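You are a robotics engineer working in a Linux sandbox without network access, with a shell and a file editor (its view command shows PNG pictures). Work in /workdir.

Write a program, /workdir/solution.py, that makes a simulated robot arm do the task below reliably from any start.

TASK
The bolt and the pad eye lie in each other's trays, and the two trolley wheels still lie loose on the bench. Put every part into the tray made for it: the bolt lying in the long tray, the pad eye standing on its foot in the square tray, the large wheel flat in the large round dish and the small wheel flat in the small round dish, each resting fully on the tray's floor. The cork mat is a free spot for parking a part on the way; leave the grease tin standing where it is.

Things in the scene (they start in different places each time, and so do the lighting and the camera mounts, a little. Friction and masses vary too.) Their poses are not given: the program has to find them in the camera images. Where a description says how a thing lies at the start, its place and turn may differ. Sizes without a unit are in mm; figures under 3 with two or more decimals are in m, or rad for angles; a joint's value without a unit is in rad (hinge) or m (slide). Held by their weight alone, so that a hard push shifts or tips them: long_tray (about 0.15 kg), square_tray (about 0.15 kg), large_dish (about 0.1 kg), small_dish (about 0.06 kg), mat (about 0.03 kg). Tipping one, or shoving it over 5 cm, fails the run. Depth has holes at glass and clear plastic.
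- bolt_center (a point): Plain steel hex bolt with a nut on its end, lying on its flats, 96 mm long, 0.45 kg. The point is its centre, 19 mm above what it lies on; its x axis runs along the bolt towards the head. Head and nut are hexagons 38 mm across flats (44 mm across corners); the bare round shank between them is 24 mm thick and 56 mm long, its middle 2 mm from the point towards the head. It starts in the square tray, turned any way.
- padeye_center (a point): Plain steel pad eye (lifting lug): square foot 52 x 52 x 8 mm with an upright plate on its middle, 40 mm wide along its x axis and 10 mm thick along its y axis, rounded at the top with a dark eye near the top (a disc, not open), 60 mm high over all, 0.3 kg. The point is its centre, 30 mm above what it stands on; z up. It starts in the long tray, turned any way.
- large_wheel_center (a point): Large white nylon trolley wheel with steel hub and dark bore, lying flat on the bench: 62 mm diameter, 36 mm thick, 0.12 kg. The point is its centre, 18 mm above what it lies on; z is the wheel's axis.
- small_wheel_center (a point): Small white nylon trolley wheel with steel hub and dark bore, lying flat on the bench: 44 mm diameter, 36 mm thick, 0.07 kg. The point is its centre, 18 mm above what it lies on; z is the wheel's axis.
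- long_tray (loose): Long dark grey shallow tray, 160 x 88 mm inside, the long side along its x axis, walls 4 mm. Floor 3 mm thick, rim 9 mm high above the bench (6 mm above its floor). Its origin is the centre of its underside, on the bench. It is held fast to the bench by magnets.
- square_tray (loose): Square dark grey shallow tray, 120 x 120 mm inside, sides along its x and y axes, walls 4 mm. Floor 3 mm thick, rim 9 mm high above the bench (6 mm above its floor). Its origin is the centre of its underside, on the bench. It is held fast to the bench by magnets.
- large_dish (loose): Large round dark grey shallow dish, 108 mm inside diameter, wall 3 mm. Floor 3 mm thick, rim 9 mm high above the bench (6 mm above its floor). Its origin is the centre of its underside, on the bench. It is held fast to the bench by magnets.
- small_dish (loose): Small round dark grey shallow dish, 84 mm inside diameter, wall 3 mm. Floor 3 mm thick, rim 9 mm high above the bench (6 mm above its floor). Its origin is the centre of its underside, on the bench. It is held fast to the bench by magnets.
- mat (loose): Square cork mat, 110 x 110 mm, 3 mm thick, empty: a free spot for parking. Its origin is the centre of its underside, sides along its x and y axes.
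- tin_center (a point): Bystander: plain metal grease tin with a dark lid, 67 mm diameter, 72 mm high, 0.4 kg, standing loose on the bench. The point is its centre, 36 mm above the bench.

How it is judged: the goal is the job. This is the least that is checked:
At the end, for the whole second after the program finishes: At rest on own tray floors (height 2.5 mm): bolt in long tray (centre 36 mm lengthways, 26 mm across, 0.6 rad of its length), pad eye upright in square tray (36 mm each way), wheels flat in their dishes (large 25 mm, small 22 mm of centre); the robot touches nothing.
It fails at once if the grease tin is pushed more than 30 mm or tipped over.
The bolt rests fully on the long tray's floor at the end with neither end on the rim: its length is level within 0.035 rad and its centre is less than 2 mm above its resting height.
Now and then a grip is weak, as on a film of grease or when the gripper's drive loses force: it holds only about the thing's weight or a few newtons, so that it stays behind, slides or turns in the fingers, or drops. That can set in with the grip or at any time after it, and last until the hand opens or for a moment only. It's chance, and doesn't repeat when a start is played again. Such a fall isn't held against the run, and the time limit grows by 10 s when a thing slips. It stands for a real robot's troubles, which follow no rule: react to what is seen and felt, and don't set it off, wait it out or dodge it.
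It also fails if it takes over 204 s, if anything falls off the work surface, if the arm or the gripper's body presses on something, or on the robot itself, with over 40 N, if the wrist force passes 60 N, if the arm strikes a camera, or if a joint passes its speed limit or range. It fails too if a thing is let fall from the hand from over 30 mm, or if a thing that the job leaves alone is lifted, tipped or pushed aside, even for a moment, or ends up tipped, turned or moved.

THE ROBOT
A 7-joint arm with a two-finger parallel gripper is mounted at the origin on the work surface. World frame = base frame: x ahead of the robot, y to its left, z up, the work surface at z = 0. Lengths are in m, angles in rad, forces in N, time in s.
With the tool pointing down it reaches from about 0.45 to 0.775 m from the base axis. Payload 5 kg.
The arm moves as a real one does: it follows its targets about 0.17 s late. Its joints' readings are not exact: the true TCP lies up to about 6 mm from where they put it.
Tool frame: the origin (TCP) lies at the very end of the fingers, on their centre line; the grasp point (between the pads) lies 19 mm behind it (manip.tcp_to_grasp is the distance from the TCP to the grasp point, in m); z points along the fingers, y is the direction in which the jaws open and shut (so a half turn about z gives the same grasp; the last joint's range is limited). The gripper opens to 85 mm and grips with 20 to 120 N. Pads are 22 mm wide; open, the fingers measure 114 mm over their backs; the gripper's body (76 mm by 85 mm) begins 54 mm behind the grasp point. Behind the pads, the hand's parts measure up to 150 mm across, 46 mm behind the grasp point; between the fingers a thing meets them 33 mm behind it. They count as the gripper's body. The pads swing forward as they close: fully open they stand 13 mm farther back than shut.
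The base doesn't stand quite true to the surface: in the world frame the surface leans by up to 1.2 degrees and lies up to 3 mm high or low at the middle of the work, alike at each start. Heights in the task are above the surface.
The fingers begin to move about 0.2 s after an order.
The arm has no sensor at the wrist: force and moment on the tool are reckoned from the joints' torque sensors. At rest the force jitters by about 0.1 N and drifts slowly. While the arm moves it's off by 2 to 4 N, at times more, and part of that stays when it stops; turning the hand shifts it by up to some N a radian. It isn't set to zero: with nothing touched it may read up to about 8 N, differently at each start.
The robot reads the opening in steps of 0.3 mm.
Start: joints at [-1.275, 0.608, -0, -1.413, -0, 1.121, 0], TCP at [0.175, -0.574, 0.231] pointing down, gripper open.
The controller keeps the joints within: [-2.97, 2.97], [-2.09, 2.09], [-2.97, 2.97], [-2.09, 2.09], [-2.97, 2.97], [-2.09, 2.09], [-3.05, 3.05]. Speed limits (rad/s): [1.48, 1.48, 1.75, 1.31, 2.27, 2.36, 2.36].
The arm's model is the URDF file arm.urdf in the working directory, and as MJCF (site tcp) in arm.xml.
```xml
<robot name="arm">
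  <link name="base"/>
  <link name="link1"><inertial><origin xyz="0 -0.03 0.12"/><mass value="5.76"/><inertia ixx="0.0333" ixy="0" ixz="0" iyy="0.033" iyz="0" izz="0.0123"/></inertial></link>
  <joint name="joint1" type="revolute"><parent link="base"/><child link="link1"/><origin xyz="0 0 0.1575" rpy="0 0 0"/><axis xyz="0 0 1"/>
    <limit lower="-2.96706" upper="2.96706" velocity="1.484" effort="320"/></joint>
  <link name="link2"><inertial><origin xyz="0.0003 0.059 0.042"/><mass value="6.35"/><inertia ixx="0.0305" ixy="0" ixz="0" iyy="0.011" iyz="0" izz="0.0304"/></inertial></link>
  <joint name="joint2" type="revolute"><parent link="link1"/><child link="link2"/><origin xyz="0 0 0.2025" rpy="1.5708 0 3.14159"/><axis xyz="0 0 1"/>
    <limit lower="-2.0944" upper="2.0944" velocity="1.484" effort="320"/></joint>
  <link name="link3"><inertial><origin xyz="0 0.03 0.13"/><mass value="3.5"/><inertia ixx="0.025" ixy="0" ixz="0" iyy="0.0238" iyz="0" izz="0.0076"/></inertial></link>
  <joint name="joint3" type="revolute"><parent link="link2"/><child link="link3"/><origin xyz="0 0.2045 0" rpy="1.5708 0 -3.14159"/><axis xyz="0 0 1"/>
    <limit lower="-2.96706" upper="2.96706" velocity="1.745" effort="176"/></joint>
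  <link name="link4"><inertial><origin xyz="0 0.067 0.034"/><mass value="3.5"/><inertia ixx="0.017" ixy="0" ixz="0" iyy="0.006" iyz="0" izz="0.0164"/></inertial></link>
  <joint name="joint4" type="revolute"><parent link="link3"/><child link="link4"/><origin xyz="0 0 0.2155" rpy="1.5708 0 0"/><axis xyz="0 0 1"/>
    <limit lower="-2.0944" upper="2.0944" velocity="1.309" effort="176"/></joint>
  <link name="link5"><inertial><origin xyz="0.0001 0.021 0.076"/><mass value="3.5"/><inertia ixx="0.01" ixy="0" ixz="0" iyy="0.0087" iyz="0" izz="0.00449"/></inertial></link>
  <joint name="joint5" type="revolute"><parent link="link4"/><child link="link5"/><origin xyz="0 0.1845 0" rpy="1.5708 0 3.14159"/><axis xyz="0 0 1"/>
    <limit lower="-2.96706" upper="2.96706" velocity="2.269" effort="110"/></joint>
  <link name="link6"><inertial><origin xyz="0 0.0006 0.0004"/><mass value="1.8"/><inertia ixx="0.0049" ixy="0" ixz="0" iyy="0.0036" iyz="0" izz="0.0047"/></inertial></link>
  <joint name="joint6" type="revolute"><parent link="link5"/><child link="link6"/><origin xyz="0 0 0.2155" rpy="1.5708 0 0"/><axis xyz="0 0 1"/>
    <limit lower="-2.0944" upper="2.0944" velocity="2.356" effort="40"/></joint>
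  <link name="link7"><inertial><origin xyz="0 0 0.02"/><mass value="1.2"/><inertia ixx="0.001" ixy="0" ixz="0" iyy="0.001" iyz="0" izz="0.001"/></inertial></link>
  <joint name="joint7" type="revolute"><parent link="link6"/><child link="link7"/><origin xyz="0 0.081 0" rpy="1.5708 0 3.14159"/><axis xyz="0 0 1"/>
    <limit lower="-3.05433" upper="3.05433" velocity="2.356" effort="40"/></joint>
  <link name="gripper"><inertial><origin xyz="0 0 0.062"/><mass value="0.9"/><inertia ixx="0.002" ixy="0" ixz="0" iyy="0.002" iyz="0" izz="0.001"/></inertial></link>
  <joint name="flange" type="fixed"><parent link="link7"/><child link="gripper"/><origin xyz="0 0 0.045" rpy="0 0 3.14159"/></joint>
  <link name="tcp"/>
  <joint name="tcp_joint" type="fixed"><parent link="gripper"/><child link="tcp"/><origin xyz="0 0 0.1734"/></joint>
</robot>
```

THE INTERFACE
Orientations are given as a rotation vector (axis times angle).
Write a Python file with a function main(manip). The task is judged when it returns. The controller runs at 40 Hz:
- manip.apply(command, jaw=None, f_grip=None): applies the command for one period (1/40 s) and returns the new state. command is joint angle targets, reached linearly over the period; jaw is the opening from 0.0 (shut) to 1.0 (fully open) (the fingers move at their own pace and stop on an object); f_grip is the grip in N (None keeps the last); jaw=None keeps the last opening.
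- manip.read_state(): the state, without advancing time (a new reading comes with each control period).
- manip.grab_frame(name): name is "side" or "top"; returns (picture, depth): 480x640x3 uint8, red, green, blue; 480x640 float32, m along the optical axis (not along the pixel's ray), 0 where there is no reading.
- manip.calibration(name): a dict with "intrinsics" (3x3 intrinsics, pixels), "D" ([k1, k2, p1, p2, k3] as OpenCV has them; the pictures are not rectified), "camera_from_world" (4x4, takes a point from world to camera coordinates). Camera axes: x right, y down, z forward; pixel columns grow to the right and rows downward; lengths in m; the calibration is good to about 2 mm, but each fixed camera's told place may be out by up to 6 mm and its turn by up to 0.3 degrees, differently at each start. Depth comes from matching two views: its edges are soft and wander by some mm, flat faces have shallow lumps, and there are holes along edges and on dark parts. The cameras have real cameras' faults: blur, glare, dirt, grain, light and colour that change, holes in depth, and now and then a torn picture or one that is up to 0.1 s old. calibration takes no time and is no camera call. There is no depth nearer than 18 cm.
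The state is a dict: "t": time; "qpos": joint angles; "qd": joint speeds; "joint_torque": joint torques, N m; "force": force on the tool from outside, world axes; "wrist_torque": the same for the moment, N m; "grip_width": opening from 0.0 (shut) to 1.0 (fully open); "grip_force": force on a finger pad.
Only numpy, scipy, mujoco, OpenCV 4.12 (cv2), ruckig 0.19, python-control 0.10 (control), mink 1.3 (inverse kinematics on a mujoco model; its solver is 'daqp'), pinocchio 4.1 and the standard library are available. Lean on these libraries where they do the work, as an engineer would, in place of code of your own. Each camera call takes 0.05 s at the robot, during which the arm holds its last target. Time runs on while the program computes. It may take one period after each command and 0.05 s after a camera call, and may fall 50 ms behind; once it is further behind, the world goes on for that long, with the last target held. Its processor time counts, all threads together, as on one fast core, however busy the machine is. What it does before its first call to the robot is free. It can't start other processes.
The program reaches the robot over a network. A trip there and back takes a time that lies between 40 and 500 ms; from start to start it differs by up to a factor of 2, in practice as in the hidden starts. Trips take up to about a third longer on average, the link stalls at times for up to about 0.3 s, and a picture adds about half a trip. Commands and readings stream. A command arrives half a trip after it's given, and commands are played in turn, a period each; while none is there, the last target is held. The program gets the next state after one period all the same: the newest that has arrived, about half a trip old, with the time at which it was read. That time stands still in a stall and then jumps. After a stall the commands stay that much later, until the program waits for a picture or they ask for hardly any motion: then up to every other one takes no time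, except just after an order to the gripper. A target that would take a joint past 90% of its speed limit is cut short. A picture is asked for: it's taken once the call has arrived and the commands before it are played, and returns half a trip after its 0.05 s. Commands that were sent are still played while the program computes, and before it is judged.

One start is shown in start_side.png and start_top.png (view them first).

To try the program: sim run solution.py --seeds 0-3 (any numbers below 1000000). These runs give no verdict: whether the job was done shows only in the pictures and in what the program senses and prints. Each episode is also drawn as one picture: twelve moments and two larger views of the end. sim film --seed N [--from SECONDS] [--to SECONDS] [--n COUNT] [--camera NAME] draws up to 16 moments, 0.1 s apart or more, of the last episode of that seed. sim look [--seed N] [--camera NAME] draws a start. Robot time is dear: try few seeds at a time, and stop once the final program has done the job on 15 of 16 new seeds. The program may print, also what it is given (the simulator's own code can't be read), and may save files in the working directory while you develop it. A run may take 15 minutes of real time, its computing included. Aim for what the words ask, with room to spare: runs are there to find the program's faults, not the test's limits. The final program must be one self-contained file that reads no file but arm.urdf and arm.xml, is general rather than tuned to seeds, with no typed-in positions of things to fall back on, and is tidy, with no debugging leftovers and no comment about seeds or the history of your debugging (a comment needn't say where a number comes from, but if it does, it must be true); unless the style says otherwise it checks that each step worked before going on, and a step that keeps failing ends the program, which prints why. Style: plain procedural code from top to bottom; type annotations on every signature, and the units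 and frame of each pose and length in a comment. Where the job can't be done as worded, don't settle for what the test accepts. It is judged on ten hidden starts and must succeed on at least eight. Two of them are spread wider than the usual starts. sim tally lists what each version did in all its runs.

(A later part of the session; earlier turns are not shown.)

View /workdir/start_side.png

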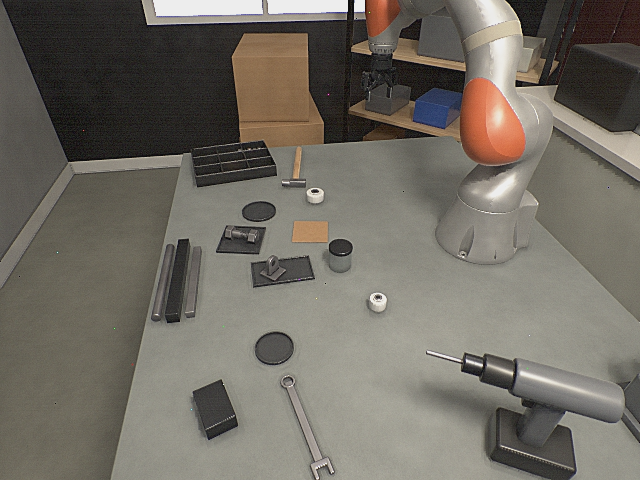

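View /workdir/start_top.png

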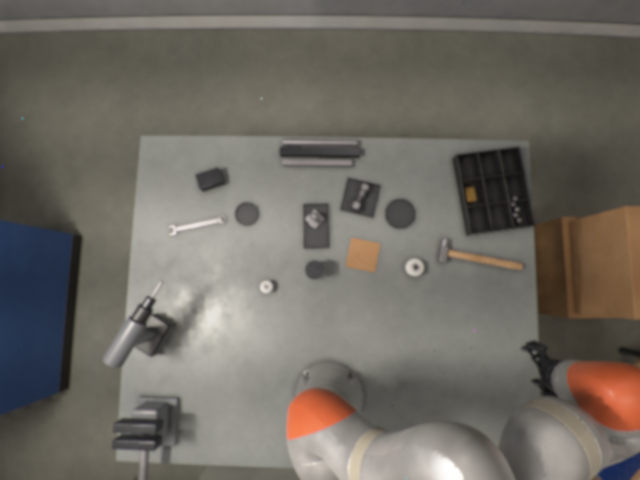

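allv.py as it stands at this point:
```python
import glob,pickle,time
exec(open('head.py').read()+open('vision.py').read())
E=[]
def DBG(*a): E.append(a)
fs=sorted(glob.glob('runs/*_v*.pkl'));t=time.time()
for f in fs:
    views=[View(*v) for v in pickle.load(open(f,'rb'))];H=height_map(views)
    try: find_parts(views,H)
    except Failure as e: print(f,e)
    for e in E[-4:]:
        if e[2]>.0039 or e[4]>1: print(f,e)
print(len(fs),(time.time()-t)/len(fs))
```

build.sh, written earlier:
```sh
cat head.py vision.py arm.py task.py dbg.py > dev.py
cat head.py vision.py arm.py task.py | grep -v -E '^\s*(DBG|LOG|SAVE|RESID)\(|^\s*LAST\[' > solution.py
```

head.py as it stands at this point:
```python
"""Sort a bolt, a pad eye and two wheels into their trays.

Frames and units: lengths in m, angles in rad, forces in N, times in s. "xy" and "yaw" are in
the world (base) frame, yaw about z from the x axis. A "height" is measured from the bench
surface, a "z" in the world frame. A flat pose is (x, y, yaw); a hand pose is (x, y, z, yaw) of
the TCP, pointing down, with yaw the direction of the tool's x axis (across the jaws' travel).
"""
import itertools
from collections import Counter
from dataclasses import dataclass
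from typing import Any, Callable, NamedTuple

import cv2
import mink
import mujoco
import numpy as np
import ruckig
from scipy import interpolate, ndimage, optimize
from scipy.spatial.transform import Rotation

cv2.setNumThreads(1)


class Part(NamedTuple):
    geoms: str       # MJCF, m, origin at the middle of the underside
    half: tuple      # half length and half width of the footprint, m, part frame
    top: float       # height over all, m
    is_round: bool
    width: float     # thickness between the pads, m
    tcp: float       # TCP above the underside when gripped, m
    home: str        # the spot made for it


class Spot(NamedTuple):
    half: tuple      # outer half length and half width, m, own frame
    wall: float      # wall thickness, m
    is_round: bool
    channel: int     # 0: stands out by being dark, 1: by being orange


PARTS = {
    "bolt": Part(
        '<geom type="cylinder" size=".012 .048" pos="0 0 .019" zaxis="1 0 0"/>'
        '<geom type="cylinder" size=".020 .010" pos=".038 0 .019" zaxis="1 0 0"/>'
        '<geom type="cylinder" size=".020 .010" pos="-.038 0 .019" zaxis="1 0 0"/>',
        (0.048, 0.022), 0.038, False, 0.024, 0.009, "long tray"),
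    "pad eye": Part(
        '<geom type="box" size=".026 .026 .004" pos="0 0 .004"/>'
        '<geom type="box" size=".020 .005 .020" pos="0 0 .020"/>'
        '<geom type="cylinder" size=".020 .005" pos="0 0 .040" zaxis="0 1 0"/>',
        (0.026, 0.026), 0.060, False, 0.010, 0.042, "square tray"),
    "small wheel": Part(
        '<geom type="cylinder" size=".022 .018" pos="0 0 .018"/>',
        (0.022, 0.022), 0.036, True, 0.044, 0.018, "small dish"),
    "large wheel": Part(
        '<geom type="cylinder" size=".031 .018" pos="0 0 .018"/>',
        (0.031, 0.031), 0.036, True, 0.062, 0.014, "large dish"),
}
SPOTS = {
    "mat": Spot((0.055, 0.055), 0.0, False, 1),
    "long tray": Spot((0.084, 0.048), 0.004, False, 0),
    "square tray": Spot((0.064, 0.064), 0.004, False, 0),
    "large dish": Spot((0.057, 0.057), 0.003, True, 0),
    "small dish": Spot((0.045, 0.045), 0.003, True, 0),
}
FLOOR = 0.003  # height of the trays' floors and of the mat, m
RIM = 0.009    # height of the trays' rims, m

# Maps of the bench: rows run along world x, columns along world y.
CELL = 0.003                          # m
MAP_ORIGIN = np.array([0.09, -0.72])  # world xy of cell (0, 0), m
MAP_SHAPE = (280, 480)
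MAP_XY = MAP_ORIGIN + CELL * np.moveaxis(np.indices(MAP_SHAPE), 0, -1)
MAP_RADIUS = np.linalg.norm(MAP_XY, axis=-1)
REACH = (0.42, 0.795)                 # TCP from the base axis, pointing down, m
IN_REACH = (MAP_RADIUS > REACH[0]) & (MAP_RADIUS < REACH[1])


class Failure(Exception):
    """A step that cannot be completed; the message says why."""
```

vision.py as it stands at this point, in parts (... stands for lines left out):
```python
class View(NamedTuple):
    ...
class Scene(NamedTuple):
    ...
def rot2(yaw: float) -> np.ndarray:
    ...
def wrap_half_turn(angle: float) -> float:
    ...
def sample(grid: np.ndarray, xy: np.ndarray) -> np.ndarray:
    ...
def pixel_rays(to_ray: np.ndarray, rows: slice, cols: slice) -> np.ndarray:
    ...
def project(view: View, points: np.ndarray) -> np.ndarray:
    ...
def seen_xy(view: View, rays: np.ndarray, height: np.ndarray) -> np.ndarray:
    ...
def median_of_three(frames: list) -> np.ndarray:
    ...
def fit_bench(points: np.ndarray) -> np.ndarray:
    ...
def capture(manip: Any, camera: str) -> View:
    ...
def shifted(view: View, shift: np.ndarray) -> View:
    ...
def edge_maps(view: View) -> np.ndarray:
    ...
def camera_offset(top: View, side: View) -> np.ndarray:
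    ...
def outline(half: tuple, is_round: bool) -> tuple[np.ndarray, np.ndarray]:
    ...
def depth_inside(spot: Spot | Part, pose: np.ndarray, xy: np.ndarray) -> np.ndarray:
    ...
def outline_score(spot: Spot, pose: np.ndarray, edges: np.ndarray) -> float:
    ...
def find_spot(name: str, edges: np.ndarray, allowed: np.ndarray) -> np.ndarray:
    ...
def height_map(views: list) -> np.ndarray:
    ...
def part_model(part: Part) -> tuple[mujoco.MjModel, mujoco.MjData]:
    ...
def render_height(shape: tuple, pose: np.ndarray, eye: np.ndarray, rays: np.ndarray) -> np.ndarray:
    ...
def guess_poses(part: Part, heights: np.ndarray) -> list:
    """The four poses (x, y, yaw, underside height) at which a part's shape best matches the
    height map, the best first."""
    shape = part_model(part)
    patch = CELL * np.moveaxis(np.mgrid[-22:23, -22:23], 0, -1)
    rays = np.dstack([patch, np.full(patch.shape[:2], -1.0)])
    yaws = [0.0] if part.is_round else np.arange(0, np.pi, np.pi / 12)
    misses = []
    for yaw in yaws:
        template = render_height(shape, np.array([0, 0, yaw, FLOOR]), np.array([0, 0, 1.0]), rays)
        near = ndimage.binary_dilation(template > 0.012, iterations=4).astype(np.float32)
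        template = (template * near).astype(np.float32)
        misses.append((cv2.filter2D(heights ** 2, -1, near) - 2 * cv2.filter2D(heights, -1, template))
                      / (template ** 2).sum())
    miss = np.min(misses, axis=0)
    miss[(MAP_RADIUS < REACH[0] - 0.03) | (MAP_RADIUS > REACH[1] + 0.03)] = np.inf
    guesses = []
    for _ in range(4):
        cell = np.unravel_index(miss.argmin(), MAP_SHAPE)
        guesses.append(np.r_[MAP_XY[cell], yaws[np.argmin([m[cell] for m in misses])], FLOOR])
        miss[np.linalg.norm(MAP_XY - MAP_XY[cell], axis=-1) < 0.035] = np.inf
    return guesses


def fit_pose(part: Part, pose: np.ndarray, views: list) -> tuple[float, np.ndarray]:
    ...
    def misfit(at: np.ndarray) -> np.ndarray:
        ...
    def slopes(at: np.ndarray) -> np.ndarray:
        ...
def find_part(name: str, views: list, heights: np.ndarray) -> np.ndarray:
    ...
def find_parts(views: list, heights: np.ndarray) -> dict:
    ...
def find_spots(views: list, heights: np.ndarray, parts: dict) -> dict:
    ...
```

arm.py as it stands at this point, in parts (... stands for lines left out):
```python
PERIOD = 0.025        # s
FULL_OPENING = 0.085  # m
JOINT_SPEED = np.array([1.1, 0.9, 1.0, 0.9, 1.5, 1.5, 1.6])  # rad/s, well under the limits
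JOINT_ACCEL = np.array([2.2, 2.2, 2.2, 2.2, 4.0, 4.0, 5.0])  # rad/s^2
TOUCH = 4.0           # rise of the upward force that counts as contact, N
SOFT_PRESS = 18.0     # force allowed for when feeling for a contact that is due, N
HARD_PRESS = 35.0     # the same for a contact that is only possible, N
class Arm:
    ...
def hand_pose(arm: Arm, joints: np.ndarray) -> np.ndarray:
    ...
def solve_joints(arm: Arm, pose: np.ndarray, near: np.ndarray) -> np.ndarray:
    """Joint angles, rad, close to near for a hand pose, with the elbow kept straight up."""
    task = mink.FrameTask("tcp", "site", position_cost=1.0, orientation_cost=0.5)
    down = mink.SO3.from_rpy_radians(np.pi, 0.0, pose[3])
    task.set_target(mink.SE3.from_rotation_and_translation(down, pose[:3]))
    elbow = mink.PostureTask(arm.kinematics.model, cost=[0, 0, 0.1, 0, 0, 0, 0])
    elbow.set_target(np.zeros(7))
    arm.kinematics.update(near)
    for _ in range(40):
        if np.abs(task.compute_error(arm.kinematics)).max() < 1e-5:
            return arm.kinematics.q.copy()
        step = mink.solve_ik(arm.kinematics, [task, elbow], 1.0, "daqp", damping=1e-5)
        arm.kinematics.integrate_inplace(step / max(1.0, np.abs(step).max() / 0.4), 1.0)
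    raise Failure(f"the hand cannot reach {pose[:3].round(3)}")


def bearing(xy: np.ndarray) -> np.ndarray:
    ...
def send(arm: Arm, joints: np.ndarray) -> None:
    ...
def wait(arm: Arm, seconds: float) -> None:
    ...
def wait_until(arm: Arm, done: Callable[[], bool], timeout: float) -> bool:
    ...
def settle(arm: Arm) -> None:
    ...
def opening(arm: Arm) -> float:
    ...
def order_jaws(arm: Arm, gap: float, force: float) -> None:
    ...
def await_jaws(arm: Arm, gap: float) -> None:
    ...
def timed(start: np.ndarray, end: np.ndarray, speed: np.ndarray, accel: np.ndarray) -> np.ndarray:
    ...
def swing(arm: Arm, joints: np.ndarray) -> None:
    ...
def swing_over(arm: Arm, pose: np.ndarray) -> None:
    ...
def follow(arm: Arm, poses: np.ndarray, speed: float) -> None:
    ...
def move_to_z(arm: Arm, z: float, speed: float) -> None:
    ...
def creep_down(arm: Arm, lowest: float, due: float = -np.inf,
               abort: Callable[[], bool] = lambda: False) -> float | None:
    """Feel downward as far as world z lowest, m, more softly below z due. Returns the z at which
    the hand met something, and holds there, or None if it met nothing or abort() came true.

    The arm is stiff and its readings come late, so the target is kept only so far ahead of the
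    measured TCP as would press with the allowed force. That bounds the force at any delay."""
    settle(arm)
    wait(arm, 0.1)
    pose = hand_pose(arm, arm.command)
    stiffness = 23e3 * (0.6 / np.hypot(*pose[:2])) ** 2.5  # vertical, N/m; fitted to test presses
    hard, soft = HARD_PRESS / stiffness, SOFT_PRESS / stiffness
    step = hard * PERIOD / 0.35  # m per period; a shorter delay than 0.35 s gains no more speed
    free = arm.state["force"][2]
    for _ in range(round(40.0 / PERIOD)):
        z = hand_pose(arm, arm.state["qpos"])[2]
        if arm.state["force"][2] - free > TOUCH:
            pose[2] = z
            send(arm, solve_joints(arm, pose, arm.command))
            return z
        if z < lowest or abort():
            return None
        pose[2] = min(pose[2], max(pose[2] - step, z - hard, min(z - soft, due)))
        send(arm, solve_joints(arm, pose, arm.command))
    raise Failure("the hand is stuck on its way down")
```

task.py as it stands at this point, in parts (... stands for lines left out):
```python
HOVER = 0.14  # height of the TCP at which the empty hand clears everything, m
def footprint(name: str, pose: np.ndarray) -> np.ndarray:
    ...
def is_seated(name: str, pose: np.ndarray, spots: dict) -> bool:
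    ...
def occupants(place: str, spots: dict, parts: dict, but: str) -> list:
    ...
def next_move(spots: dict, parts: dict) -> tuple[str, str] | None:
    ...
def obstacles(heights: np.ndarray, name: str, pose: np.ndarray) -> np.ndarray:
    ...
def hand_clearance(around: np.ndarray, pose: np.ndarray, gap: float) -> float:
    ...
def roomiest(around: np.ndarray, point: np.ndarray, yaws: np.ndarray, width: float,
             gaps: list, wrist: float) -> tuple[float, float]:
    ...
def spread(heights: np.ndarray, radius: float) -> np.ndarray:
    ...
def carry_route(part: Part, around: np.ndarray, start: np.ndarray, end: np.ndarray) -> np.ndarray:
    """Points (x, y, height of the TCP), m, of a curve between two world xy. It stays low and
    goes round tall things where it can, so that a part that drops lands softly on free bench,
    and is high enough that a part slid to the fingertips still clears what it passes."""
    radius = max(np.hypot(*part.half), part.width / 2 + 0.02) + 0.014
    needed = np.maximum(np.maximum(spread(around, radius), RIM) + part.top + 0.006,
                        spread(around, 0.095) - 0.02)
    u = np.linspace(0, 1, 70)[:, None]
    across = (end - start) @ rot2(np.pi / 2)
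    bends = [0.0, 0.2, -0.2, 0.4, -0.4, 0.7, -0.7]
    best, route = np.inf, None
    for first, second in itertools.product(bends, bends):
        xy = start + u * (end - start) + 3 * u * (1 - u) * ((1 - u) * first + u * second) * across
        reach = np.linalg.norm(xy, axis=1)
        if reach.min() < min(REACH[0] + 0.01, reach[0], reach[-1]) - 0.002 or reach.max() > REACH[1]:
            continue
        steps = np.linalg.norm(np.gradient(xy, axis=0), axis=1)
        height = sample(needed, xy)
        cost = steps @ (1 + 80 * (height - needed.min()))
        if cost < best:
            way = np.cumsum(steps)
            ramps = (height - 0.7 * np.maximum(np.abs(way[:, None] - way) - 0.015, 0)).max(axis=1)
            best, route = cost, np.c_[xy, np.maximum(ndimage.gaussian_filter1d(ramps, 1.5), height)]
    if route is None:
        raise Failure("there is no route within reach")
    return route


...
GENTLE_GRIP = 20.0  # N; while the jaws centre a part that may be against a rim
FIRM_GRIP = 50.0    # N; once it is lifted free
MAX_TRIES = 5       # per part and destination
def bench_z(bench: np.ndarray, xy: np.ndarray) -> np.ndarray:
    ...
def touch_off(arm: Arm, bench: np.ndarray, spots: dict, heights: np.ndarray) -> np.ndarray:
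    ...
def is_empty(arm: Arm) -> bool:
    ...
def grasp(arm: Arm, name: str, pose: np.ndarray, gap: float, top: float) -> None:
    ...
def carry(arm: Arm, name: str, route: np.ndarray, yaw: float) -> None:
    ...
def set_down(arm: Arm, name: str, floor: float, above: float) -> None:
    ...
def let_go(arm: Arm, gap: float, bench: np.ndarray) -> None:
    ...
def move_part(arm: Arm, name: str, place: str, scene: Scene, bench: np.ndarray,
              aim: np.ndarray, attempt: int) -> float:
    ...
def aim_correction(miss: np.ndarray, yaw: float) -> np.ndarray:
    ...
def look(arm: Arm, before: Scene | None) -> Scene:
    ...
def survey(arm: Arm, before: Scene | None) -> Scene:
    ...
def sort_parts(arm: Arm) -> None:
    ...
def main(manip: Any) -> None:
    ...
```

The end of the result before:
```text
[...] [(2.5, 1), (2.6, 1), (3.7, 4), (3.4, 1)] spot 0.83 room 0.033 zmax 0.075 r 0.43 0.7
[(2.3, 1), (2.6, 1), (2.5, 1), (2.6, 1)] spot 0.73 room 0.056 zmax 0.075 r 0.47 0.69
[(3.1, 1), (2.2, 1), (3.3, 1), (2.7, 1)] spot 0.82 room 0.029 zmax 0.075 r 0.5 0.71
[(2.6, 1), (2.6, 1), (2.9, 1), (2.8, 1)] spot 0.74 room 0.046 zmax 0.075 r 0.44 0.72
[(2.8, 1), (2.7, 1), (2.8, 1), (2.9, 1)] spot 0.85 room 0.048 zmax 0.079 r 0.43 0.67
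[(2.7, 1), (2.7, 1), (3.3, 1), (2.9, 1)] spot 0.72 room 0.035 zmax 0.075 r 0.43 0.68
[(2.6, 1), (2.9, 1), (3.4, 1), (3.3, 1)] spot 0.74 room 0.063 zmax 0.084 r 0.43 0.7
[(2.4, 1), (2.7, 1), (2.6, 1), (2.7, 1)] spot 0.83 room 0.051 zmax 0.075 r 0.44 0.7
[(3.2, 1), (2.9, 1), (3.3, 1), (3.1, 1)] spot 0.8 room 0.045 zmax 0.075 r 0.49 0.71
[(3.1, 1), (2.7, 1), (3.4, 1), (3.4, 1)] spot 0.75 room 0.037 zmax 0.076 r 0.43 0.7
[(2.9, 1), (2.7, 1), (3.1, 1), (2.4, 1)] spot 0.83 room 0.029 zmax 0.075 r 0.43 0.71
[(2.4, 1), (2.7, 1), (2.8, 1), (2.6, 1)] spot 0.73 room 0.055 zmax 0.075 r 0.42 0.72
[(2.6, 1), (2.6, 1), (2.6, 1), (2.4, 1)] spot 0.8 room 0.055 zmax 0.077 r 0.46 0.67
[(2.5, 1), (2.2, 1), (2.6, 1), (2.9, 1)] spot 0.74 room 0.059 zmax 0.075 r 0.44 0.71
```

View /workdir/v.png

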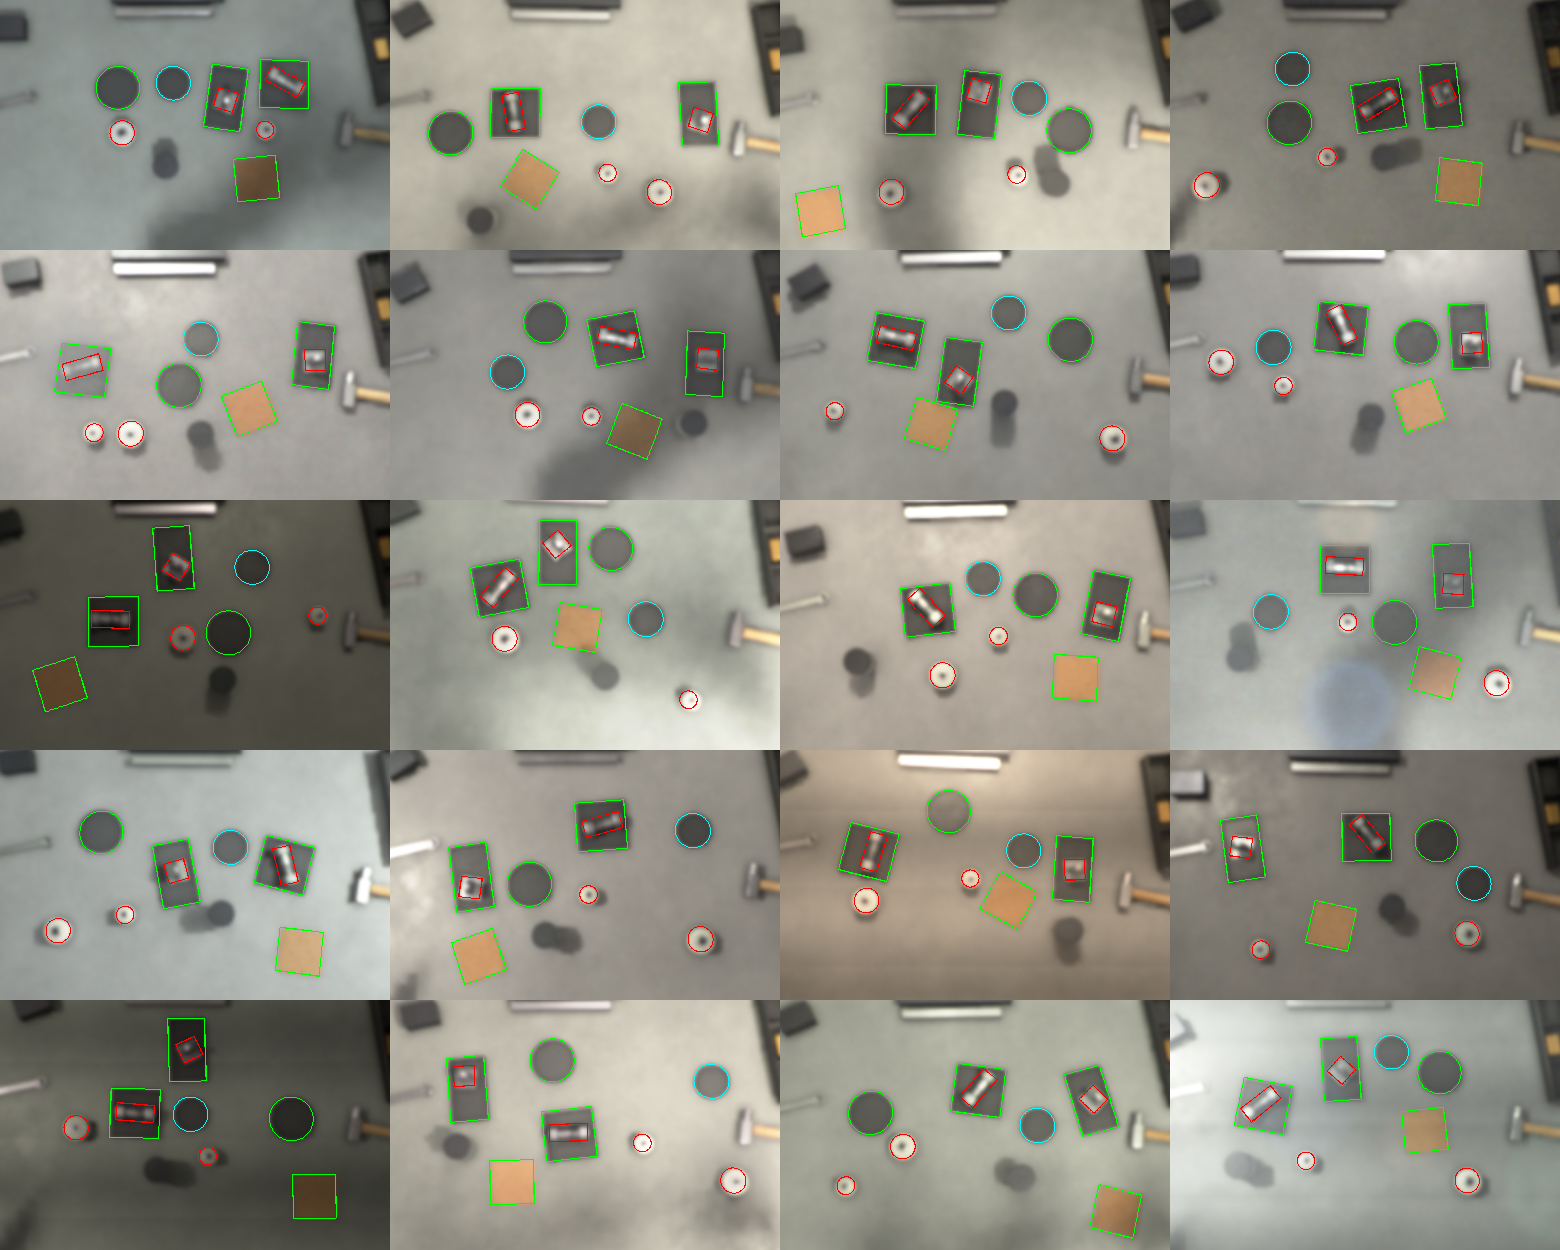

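```bash
cd /workdir; python - <<'E'
def sub(s,a,b):
    assert a in s,a
    return s.replace(a,b)
s=open('head.py').read()
s=sub(s,"REACH = (0.42, 0.795)                 # TCP from the base axis, pointing down, m\n","REACH = (0.36, 0.8)                   # TCP from the base axis, m\nUPRIGHT_REACH = 0.42                  # nearer than this the hand has to lean, m\n")
open('head.py','w').write(s)
s=open('vision.py').read()
s=sub(s,"miss[(MAP_RADIUS < REACH[0] - 0.03) | (MAP_RADIUS > REACH[1] + 0.03)] = np.inf","miss[~IN_REACH] = np.inf")
open('vision.py','w').write(s)
s=open('arm.py').read()
s=sub(s,'''with the elbow kept straight up."""''','''with the elbow kept straight up. Close
    to the base the hand leans a little, so that the elbow stays within its range."""''')
s=sub(s,"    down = mink.SO3.from_rpy_radians(np.pi, 0.0, pose[3])\n",'''    radius = np.hypot(*pose[:2])
    lean = max(UPRIGHT_REACH - radius, 0.0) / 0.29  # rad; the wrist is about 0.3 m above the TCP
    down = (mink.SO3.exp(lean * np.array([-pose[1], pose[0], 0.0]) / radius)
            @ mink.SO3.from_rpy_radians(np.pi, 0.0, pose[3]))
''')
s=sub(s,"    stiffness = 23e3 * (0.6 / np.hypot(*pose[:2])) ** 2.5  # vertical, N/m; fitted to test presses","    radius = max(np.hypot(*pose[:2]), UPRIGHT_REACH)\n    stiffness = 23e3 * (0.6 / radius) ** 2.5  # vertical, N/m; fitted to test presses")
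open('arm.py','w').write(s)
s=open('task.py').read()
s=sub(s,"min(REACH[0] + 0.01, reach[0], reach[-1])","min(UPRIGHT_REACH + 0.01, reach[0], reach[-1])")
open('task.py','w').write(s)
E
sh build.sh; python plan_off.py | cut -c1-130 | tail -21; OMP_NUM_THREADS=1 python allv.py | tail -5
python - <<'E'
exec(open('an.py').read())
LOG=lambda a:0
for r in(.36,.39,.42,.5,.8):
  for z in(.02,.06,.14):
    q=solve_joints(a,np.array([r*.8,r*.6,z,.3]),np.array([.64,.608,0,-1.413,0,1.121,.34]));print(r,z,q,hand_pose(a,q).round(4).tolist())
L,C,M=load(14051);s=(L[:,0]>22)&(L[:,0]<43.5);print(np.c_[L[:,0],C[:,2]*1e3,M[:,2]*1e3,L[:,17]][s][::40])
E
for s in 201 202 205 217; do :; done
```

```text
[(3.1, 1), (2.4, 1), (2.7, 1), (3.1, 1)] spot 0.77 room 0.048 zmax 0.075 r 0.43 0.69
[(2.7, 1), (2.4, 1), (2.5, 1), (3.3, 1)] spot 0.81 room 0.047 zmax 0.075 r 0.42 0.66
[(3.1, 1), (2.8, 1), (3.2, 1), (3.4, 1)] spot 0.81 room 0.035 zmax 0.076 r 0.42 0.62
[(3.1, 1), (2.7, 1), (3.1, 1), (2.7, 1)] spot 0.83 room 0.03 zmax 0.075 r 0.47 0.72
[(2.1, 1), (2.7, 1), (2.7, 1), (2.6, 1)] spot 0.64 room 0.032 zmax 0.075 r 0.43 0.69
[(2.5, 1), (2.9, 1), (2.7, 1), (3.1, 1)] spot 0.76 room 0.052 zmax 0.075 r 0.42 0.7
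[(2.5, 1), (2.6, 1), (3.7, 4), (3.4, 1)] spot 0.83 room 0.033 zmax 0.075 r 0.43 0.7
[(2.3, 1), (2.6, 1), (2.5, 1), (2.6, 1)] spot 0.73 room 0.056 zmax 0.075 r 0.47 0.69
[(3.1, 1), (2.2, 1), (3.3, 1), (2.7, 1)] spot 0.82 room 0.029 zmax 0.075 r 0.5 0.71
[(2.6, 1), (2.6, 1), (2.9, 1), (2.8, 1)] spot 0.74 room 0.046 zmax 0.075 r 0.44 0.72
[(2.8, 1), (2.7, 1), (2.8, 1), (2.9, 1)] spot 0.85 room 0.048 zmax 0.079 r 0.43 0.67
[(2.7, 1), (2.7, 1), (3.3, 1), (2.9, 1)] spot 0.72 room 0.035 zmax 0.075 r 0.43 0.68
[(2.6, 1), (2.9, 1), (3.4, 1), (3.3, 1)] spot 0.74 room 0.063 zmax 0.084 r 0.43 0.7
[(2.4, 1), (2.7, 1), (2.6, 1), (2.7, 1)] spot 0.83 room 0.051 zmax 0.075 r 0.44 0.7
[(3.2, 1), (2.9, 1), (3.3, 1), (3.1, 1)] spot 0.8 room 0.045 zmax 0.075 r 0.49 0.71
[(3.1, 1), (2.7, 1), (3.4, 1), (3.4, 1)] spot 0.75 room 0.037 zmax 0.076 r 0.43 0.7
[(2.9, 1), (2.7, 1), (3.1, 1), (2.4, 1)] spot 0.83 room 0.029 zmax 0.075 r 0.43 0.71
[(2.4, 1), (2.7, 1), (2.8, 1), (2.6, 1)] spot 0.73 room 0.055 zmax 0.075 r 0.42 0.72
[(2.6, 1), (2.6, 1), (2.6, 1), (2.4, 1)] spot 0.8 room 0.055 zmax 0.077 r 0.46 0.67
[(2.5, 1), (2.2, 1), (2.6, 1), (2.9, 1)] spot 0.74 room 0.059 zmax 0.075 r 0.44 0.71
runs/6695_v0.pkl ('err', 'pad eye', np.float64(0.0032), array([ 0.5445, -0.2574,  0.2368,  0.0014]), 2)
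runs/6695_v1.pkl ('err', 'pad eye', np.float64(0.0036), array([ 0.5444, -0.2583,  0.0577,  0.0012]), 2)
runs/6695_v2.pkl ('err', 'pad eye', np.float64(0.0032), array([ 0.5441, -0.2594,  0.131 ,  0.0015]), 2)
runs/8003_v0.pkl ('err', 'small wheel', np.float64(0.0037), array([ 4.45900e-01,  3.64000e-01, -2.31998e+01, -2.40000e-03]), 4)
79 0.5399960626529742
0.36 0.02 [ 0.64  0.69  0.   -2.06 -0.    0.6   0.34] [0.288, 0.216, 0.02, 0.2931]
0.36 0.06 [ 0.64  0.6   0.   -2.06 -0.    0.69  0.34] [0.288, 0.216, 0.06, 0.2931]
0.36 0.14 [ 0.64  0.42  0.   -2.04 -0.    0.89  0.34] [0.288, 0.216, 0.14, 0.2931]
0.39 0.02 [ 0.64  0.68  0.   -2.06 -0.    0.5   0.34] [0.312, 0.234, 0.02, 0.2983]
0.39 0.06 [ 0.64  0.58  0.   -2.06 -0.    0.6   0.34] [0.312, 0.234, 0.06, 0.2983]
0.39 0.14 [ 0.64  0.41 -0.   -2.04 -0.    0.8   0.34] [0.312, 0.234, 0.14, 0.2983]
0.42 0.02 [ 0.64  0.68 -0.   -2.06 -0.    0.4   0.34] [0.336, 0.252, 0.02, 0.3]
0.42 0.06 [ 0.64  0.58 -0.   -2.07 -0.    0.49  0.34] [0.336, 0.252, 0.06, 0.3]
0.42 0.14 [ 0.64  0.4  -0.   -2.05 -0.    0.69  0.34] [0.336, 0.252, 0.14, 0.3]
0.5 0.02 [ 0.64  0.77  0.   -1.83 -0.    0.55  0.34] [0.4, 0.3, 0.02, 0.3]
0.5 0.06 [ 0.64  0.69 -0.   -1.83 -0.    0.62  0.34] [0.4, 0.3, 0.06, 0.3]
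0.5 0.14 [ 0.64  0.54 -0.   -1.81 -0.    0.79  0.34] [0.4, 0.3, 0.14, 0.3]
0.8 0.02 [ 0.64  1.41  0.   -0.43  0.    1.3   0.34] [0.64, 0.48, 0.02, 0.3]
0.8 0.06 [ 0.64  1.36  0.   -0.44  0.    1.34  0.34] [0.64, 0.48, 0.06, 0.3]
0.8 0.14 [ 0.64  1.28  0.   -0.4   0.    1.47  0.34] [0.64, 0.48, 0.14, 0.3]
[[22.02 80.81 81.21 -4.28]
 [23.02 72.28 72.39 -2.48]
 [24.05 70.88 71.5  -2.61]
 [25.04 69.52 70.18 -2.48]
 [26.03 68.09 68.74 -2.56]
 [27.03 66.86 67.36 -2.99]
 [28.04 65.38 66.04 -3.15]
 [29.04 63.96 64.62 -3.61]
 [30.02 62.67 63.3  -3.51]
 [31.04 61.19 61.84 -3.83]
 [32.05 59.81 60.45 -3.75]
 [33.04 58.42 59.01 -3.49]
 [34.05 57.11 57.66 -3.64]
 [35.   55.78 56.41 -3.14]
 [36.02 54.35 55.   -2.79]
 [37.05 52.89 53.53 -2.79]
 [38.05 51.46 52.11 -3.22]
 [38.92 50.29 50.95 -3.26]
 [40.02 49.54 49.91 -3.14]
 [41.02 48.74 49.09 -3.13]
 [42.05 47.93 48.28 -2.79]
 [43.07 47.67 47.61 10.94]]
```

```bash
cd /workdir; md5sum solution.py; sim run solution.py --seeds 300-303 | grep -v "moving the"; sim run solution.py --seeds 304-307 | grep -v "moving the"
```

```text
c9d0e50777bd0cd28f02e02bb342265d  solution.py
seed 300: ran (165.86 s, 4.32 s of it while the program computed)
  peaks (forces smoothed over 0.04 s; joint_speed as a share of its limit): {'wrist_N': 21.78, 'joint_speed': 0.74}
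  printed:
    That did not work: the bolt stayed behind.
    Done: the cameras show every part seated in its own tray.
seed 301: ran (150.45 s, 4.27 s of it while the program computed)
  peaks (forces smoothed over 0.04 s; joint_speed as a share of its limit): {'wrist_N': 19.33, 'joint_speed': 0.74}
  printed:
    That did not work: the large wheel stayed behind.
    Done: the cameras show every part seated in its own tray.
seed 302: ran (119.85 s, 3.89 s of it while the program computed)
  peaks (forces smoothed over 0.04 s; joint_speed as a share of its limit): {'wrist_N': 17.85, 'joint_speed': 0.74}
  printed:
    Done: the cameras show every part seated in its own tray.
seed 303: ran (151.93 s, 3.79 s of it while the program computed)
  peaks (forces smoothed over 0.04 s; joint_speed as a share of its limit): {'wrist_N': 20.26, 'joint_speed': 0.74}
  printed:
    Done: the cameras show every part seated in its own tray.
seed 300 drawn, picture: /workdir/pics/film_50_300.png
seed 301 drawn, picture: /workdir/pics/film_50_301.png
seed 302 drawn, picture: /workdir/pics/film_50_302.png
seed 303 drawn, picture: /workdir/pics/film_50_303.png
4 run
seed 304: ran (128.61 s, 3.73 s of it while the program computed)
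  peaks (forces smoothed over 0.04 s; joint_speed as a share of its limit): {'wrist_N': 22.5, 'joint_speed': 0.74}
  printed:
    The bolt slid in the fingers.
    Done: the cameras show every part seated in its own tray.
seed 305: ran (151.47 s, 3.73 s of it while the program computed)
  peaks (forces smoothed over 0.04 s; joint_speed as a share of its limit): {'wrist_N': 18.52, 'joint_speed': 0.74}
  printed:
    Done: the cameras show every part seated in its own tray.
seed 306: ran (160.65 s, 4.23 s of it while the program computed)
  peaks (forces smoothed over 0.04 s; joint_speed as a share of its limit): {'wrist_N': 18.11, 'joint_speed': 0.74}
  printed:
    That did not work: the pad eye stayed behind.
    Done: the cameras show every part seated in its own tray.
seed 307: ran (129.66 s, 3.82 s of it while the program computed)
  peaks (forces smoothed over 0.04 s; joint_speed as a share of its limit): {'wrist_N': 18.43, 'joint_speed': 0.74}
  printed:
    Done: the cameras show every part seated in its own tray.
seed 304 drawn, picture: /workdir/pics/film_54_304.png
seed 305 drawn, picture: /workdir/pics/film_54_305.png
seed 306 drawn, picture: /workdir/pics/film_54_306.png
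seed 307 drawn, picture: /workdir/pics/film_54_307.png
4 run
```

```bash
cd /workdir; sim run solution.py --seeds 308-311 | grep -v -E "moving the|drawn"; sim run solution.py --seeds 312-315 | grep -v -E "moving the|drawn"
python - <<'E'
import cv2,glob,numpy as np
ims=[]
for s in range(300,316):
    im=cv2.imread(glob.glob(f'pics/film_*_{s}.png')[0])[675:]
    c=cv2.resize(im[170:360,760:1000],None,fx=2,fy=2,interpolation=cv2.INTER_CUBIC);cv2.putText(c,str(s),(5,20),0,.7,(0,255,255),2);ims.append(c)
cv2.imwrite('v.png',np.vstack([np.hstack(ims[i:i+4]) for i in range(0,16,4)]))
E
```

View /workdir/v.png

```text
seed 308: ran (124.55 s, 3.74 s of it while the program computed)
  peaks (forces smoothed over 0.04 s; joint_speed as a share of its limit): {'wrist_N': 30.99, 'joint_speed': 0.74}
  printed:
    The large wheel slid in the fingers.
    Done: the cameras show every part seated in its own tray.
seed 309: ran (139.02 s, 3.79 s of it while the program computed)
  peaks (forces smoothed over 0.04 s; joint_speed as a share of its limit): {'wrist_N': 18.51, 'joint_speed': 0.74}
  printed:
    Done: the cameras show every part seated in its own tray.
seed 310: ran (143.37 s, 3.75 s of it while the program computed)
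  peaks (forces smoothed over 0.04 s; joint_speed as a share of its limit): {'wrist_N': 20.51, 'joint_speed': 0.74}
  printed:
    Done: the cameras show every part seated in its own tray.
seed 311: ran (137.67 s, 3.83 s of it while the program computed)
  peaks (forces smoothed over 0.04 s; joint_speed as a share of its limit): {'wrist_N': 20.16, 'joint_speed': 0.74}
  printed:
    Done: the cameras show every part seated in its own tray.
4 run
seed 312: ran (141.49 s, 3.73 s of it while the program computed)
  peaks (forces smoothed over 0.04 s; joint_speed as a share of its limit): {'wrist_N': 18.57, 'joint_speed': 0.74}
  printed:
    Done: the cameras show every part seated in its own tray.
seed 313: ran (126.21 s, 3.88 s of it while the program computed)
  peaks (forces smoothed over 0.04 s; joint_speed as a share of its limit): {'wrist_N': 23.31, 'joint_speed': 0.74}
  printed:
    The pad eye slid in the fingers.
    Done: the cameras show every part seated in its own tray.
seed 314: ran (159.69 s, 3.96 s of it while the program computed)
  peaks (forces smoothed over 0.04 s; joint_speed as a share of its limit): {'wrist_N': 20.03, 'joint_speed': 0.74}
  printed:
    Done: the cameras show every part seated in its own tray.
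seed 315: ran (154.4 s, 4.31 s of it while the program computed)
  peaks (forces smoothed over 0.04 s; joint_speed as a share of its limit): {'wrist_N': 20.2, 'joint_speed': 0.74}
  printed:
    That did not work: the large wheel stayed behind.
    Done: the cameras show every part seated in its own tray.
4 run
```

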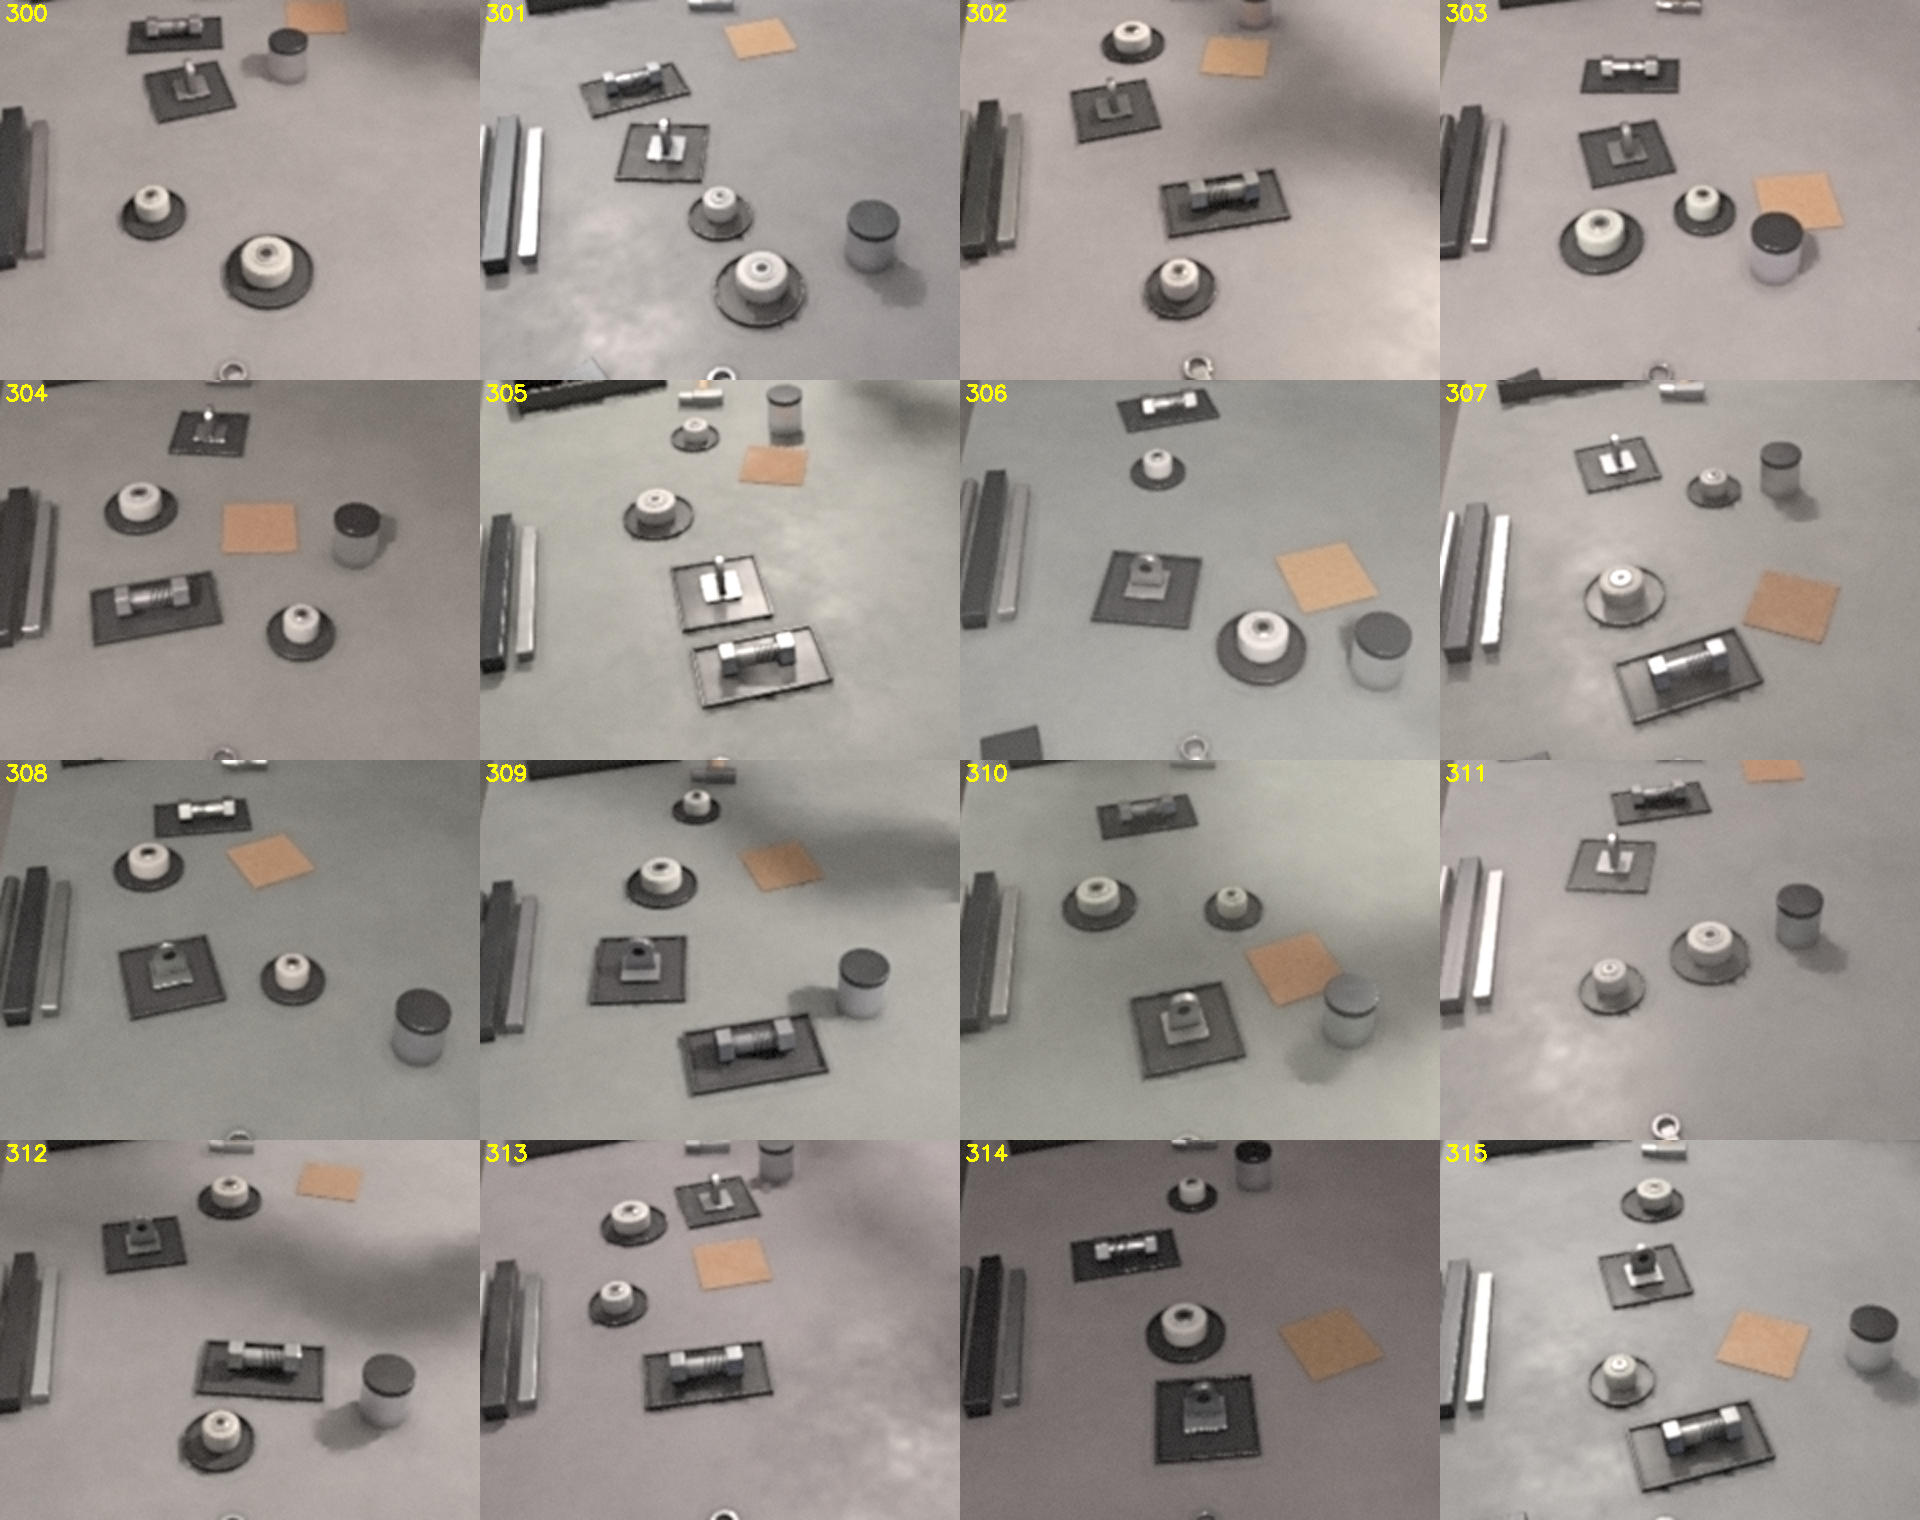

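```bash
cd /workdir; md5sum solution.py; grep -n -i -E "DBG|LOG\(|SAVE|RESID|LAST\[|seed|pickle|open\(" solution.py; python - <<'E'
import ast
t=ast.parse(open('solution.py').read())
print([f.name for f in ast.walk(t) if isinstance(f,ast.FunctionDef) and (f.returns is None or any(a.annotation is None for a in f.args.args))])
E
sed -n 1,80p solution.py; wc -l solution.py; sim tally solution.py | tail -8
mkdir -p scratch; for f in *.py *.sh *.pkl o?.png v.png v2.png out.txt data runs; do [ $f != solution.py ] && mv $f scratch/; done; ls
```

```text
c9d0e50777bd0cd28f02e02bb342265d  solution.py
185:    light = np.log(colour.astype(np.float32) + 10)
[]
"""Sort a bolt, a pad eye and two wheels into their trays.

Frames and units: lengths in m, angles in rad, forces in N, times in s. "xy" and "yaw" are in
the world (base) frame, yaw about z from the x axis. A "height" is measured from the bench
surface, a "z" in the world frame. A flat pose is (x, y, yaw); a hand pose is (x, y, z, yaw) of
the TCP, pointing down, with yaw the direction of the tool's x axis (across the jaws' travel).
"""
import itertools
from collections import Counter
from dataclasses import dataclass
from typing import Any, Callable, NamedTuple

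import cv2
import mink
import mujoco
import numpy as np
import ruckig
from scipy import interpolate, ndimage, optimize
from scipy.spatial.transform import Rotation

cv2.setNumThreads(1)


class Part(NamedTuple):
    geoms: str       # MJCF, m, origin at the middle of the underside
    half: tuple      # half length and half width of the footprint, m, part frame
    top: float       # height over all, m
    is_round: bool
    width: float     # thickness between the pads, m
    tcp: float       # TCP above the underside when gripped, m
    home: str        # the spot made for it


class Spot(NamedTuple):
    half: tuple      # outer half length and half width, m, own frame
    wall: float      # wall thickness, m
    is_round: bool
    channel: int     # 0: stands out by being dark, 1: by being orange


PARTS = {
    "bolt": Part(
        '<geom type="cylinder" size=".012 .048" pos="0 0 .019" zaxis="1 0 0"/>'
        '<geom type="cylinder" size=".020 .010" pos=".038 0 .019" zaxis="1 0 0"/>'
        '<geom type="cylinder" size=".020 .010" pos="-.038 0 .019" zaxis="1 0 0"/>',
        (0.048, 0.022), 0.038, False, 0.024, 0.009, "long tray"),
    "pad eye": Part(
        '<geom type="box" size=".026 .026 .004" pos="0 0 .004"/>'
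        '<geom type="box" size=".020 .005 .020" pos="0 0 .020"/>'
        '<geom type="cylinder" size=".020 .005" pos="0 0 .040" zaxis="0 1 0"/>',
        (0.026, 0.026), 0.060, False, 0.010, 0.042, "square tray"),
    "small wheel": Part(
        '<geom type="cylinder" size=".022 .018" pos="0 0 .018"/>',
        (0.022, 0.022), 0.036, True, 0.044, 0.018, "small dish"),
    "large wheel": Part(
        '<geom type="cylinder" size=".031 .018" pos="0 0 .018"/>',
        (0.031, 0.031), 0.036, True, 0.062, 0.014, "large dish"),
}
SPOTS = {
    "mat": Spot((0.055, 0.055), 0.0, False, 1),
    "long tray": Spot((0.084, 0.048), 0.004, False, 0),
    "square tray": Spot((0.064, 0.064), 0.004, False, 0),
    "large dish": Spot((0.057, 0.057), 0.003, True, 0),
    "small dish": Spot((0.045, 0.045), 0.003, True, 0),
}
FLOOR = 0.003  # height of the trays' floors and of the mat, m
RIM = 0.009    # height of the trays' rims, m

# Maps of the bench: rows run along world x, columns along world y.
CELL = 0.003                          # m
MAP_ORIGIN = np.array([0.09, -0.72])  # world xy of cell (0, 0), m
MAP_SHAPE = (280, 480)
MAP_XY = MAP_ORIGIN + CELL * np.moveaxis(np.indices(MAP_SHAPE), 0, -1)
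MAP_RADIUS = np.linalg.norm(MAP_XY, axis=-1)
REACH = (0.36, 0.8)                   # TCP from the base axis, m
UPRIGHT_REACH = 0.42                  # nearer than this the hand has to lean, m
IN_REACH = (MAP_RADIUS > REACH[0]) & (MAP_RADIUS < REACH[1])


class Failure(Exception):
863 solution.py
version 5, dev.py: 2 runs, on seeds 1-2; peak wrist force 60 N, highest fall 0 mm, largest shift of a thing to be left alone 0 mm
version 6, dev.py: 4 runs, on seeds 1,3-5; peak wrist force 26 N, highest fall 0 mm, largest shift of a thing to be left alone 0 mm
version 7, injA.py: 1 runs, on seeds 6; peak wrist force 31 N, highest fall 1 mm, largest shift of a thing to be left alone 0 mm
version 8, injB.py: 1 runs, on seeds 7; peak wrist force 34 N, highest fall 16 mm, largest shift of a thing to be left alone 0 mm
version 9, solution.py: 4 runs, on seeds 100-103; peak wrist force 22 N, highest fall 0 mm, largest shift of a thing to be left alone 0 mm
version 10, dev.py: 1 runs, on seeds 103; peak wrist force 0 N, highest fall 0 mm, largest shift of a thing to be left alone 0 mm
version 11, plan.py: 20 runs, on seeds 200-219; peak wrist force 0 N, highest fall 0 mm, largest shift of a thing to be left alone 0 mm
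version 12, solution.py as it stands: 16 runs, on seeds 300-315; peak wrist force 31 N, highest fall 0 mm, largest shift of a thing to be left alone 0 mm
arm.urdf
arm.xml
pics
scratch
solution.py
start_side.png
start_top.png
```

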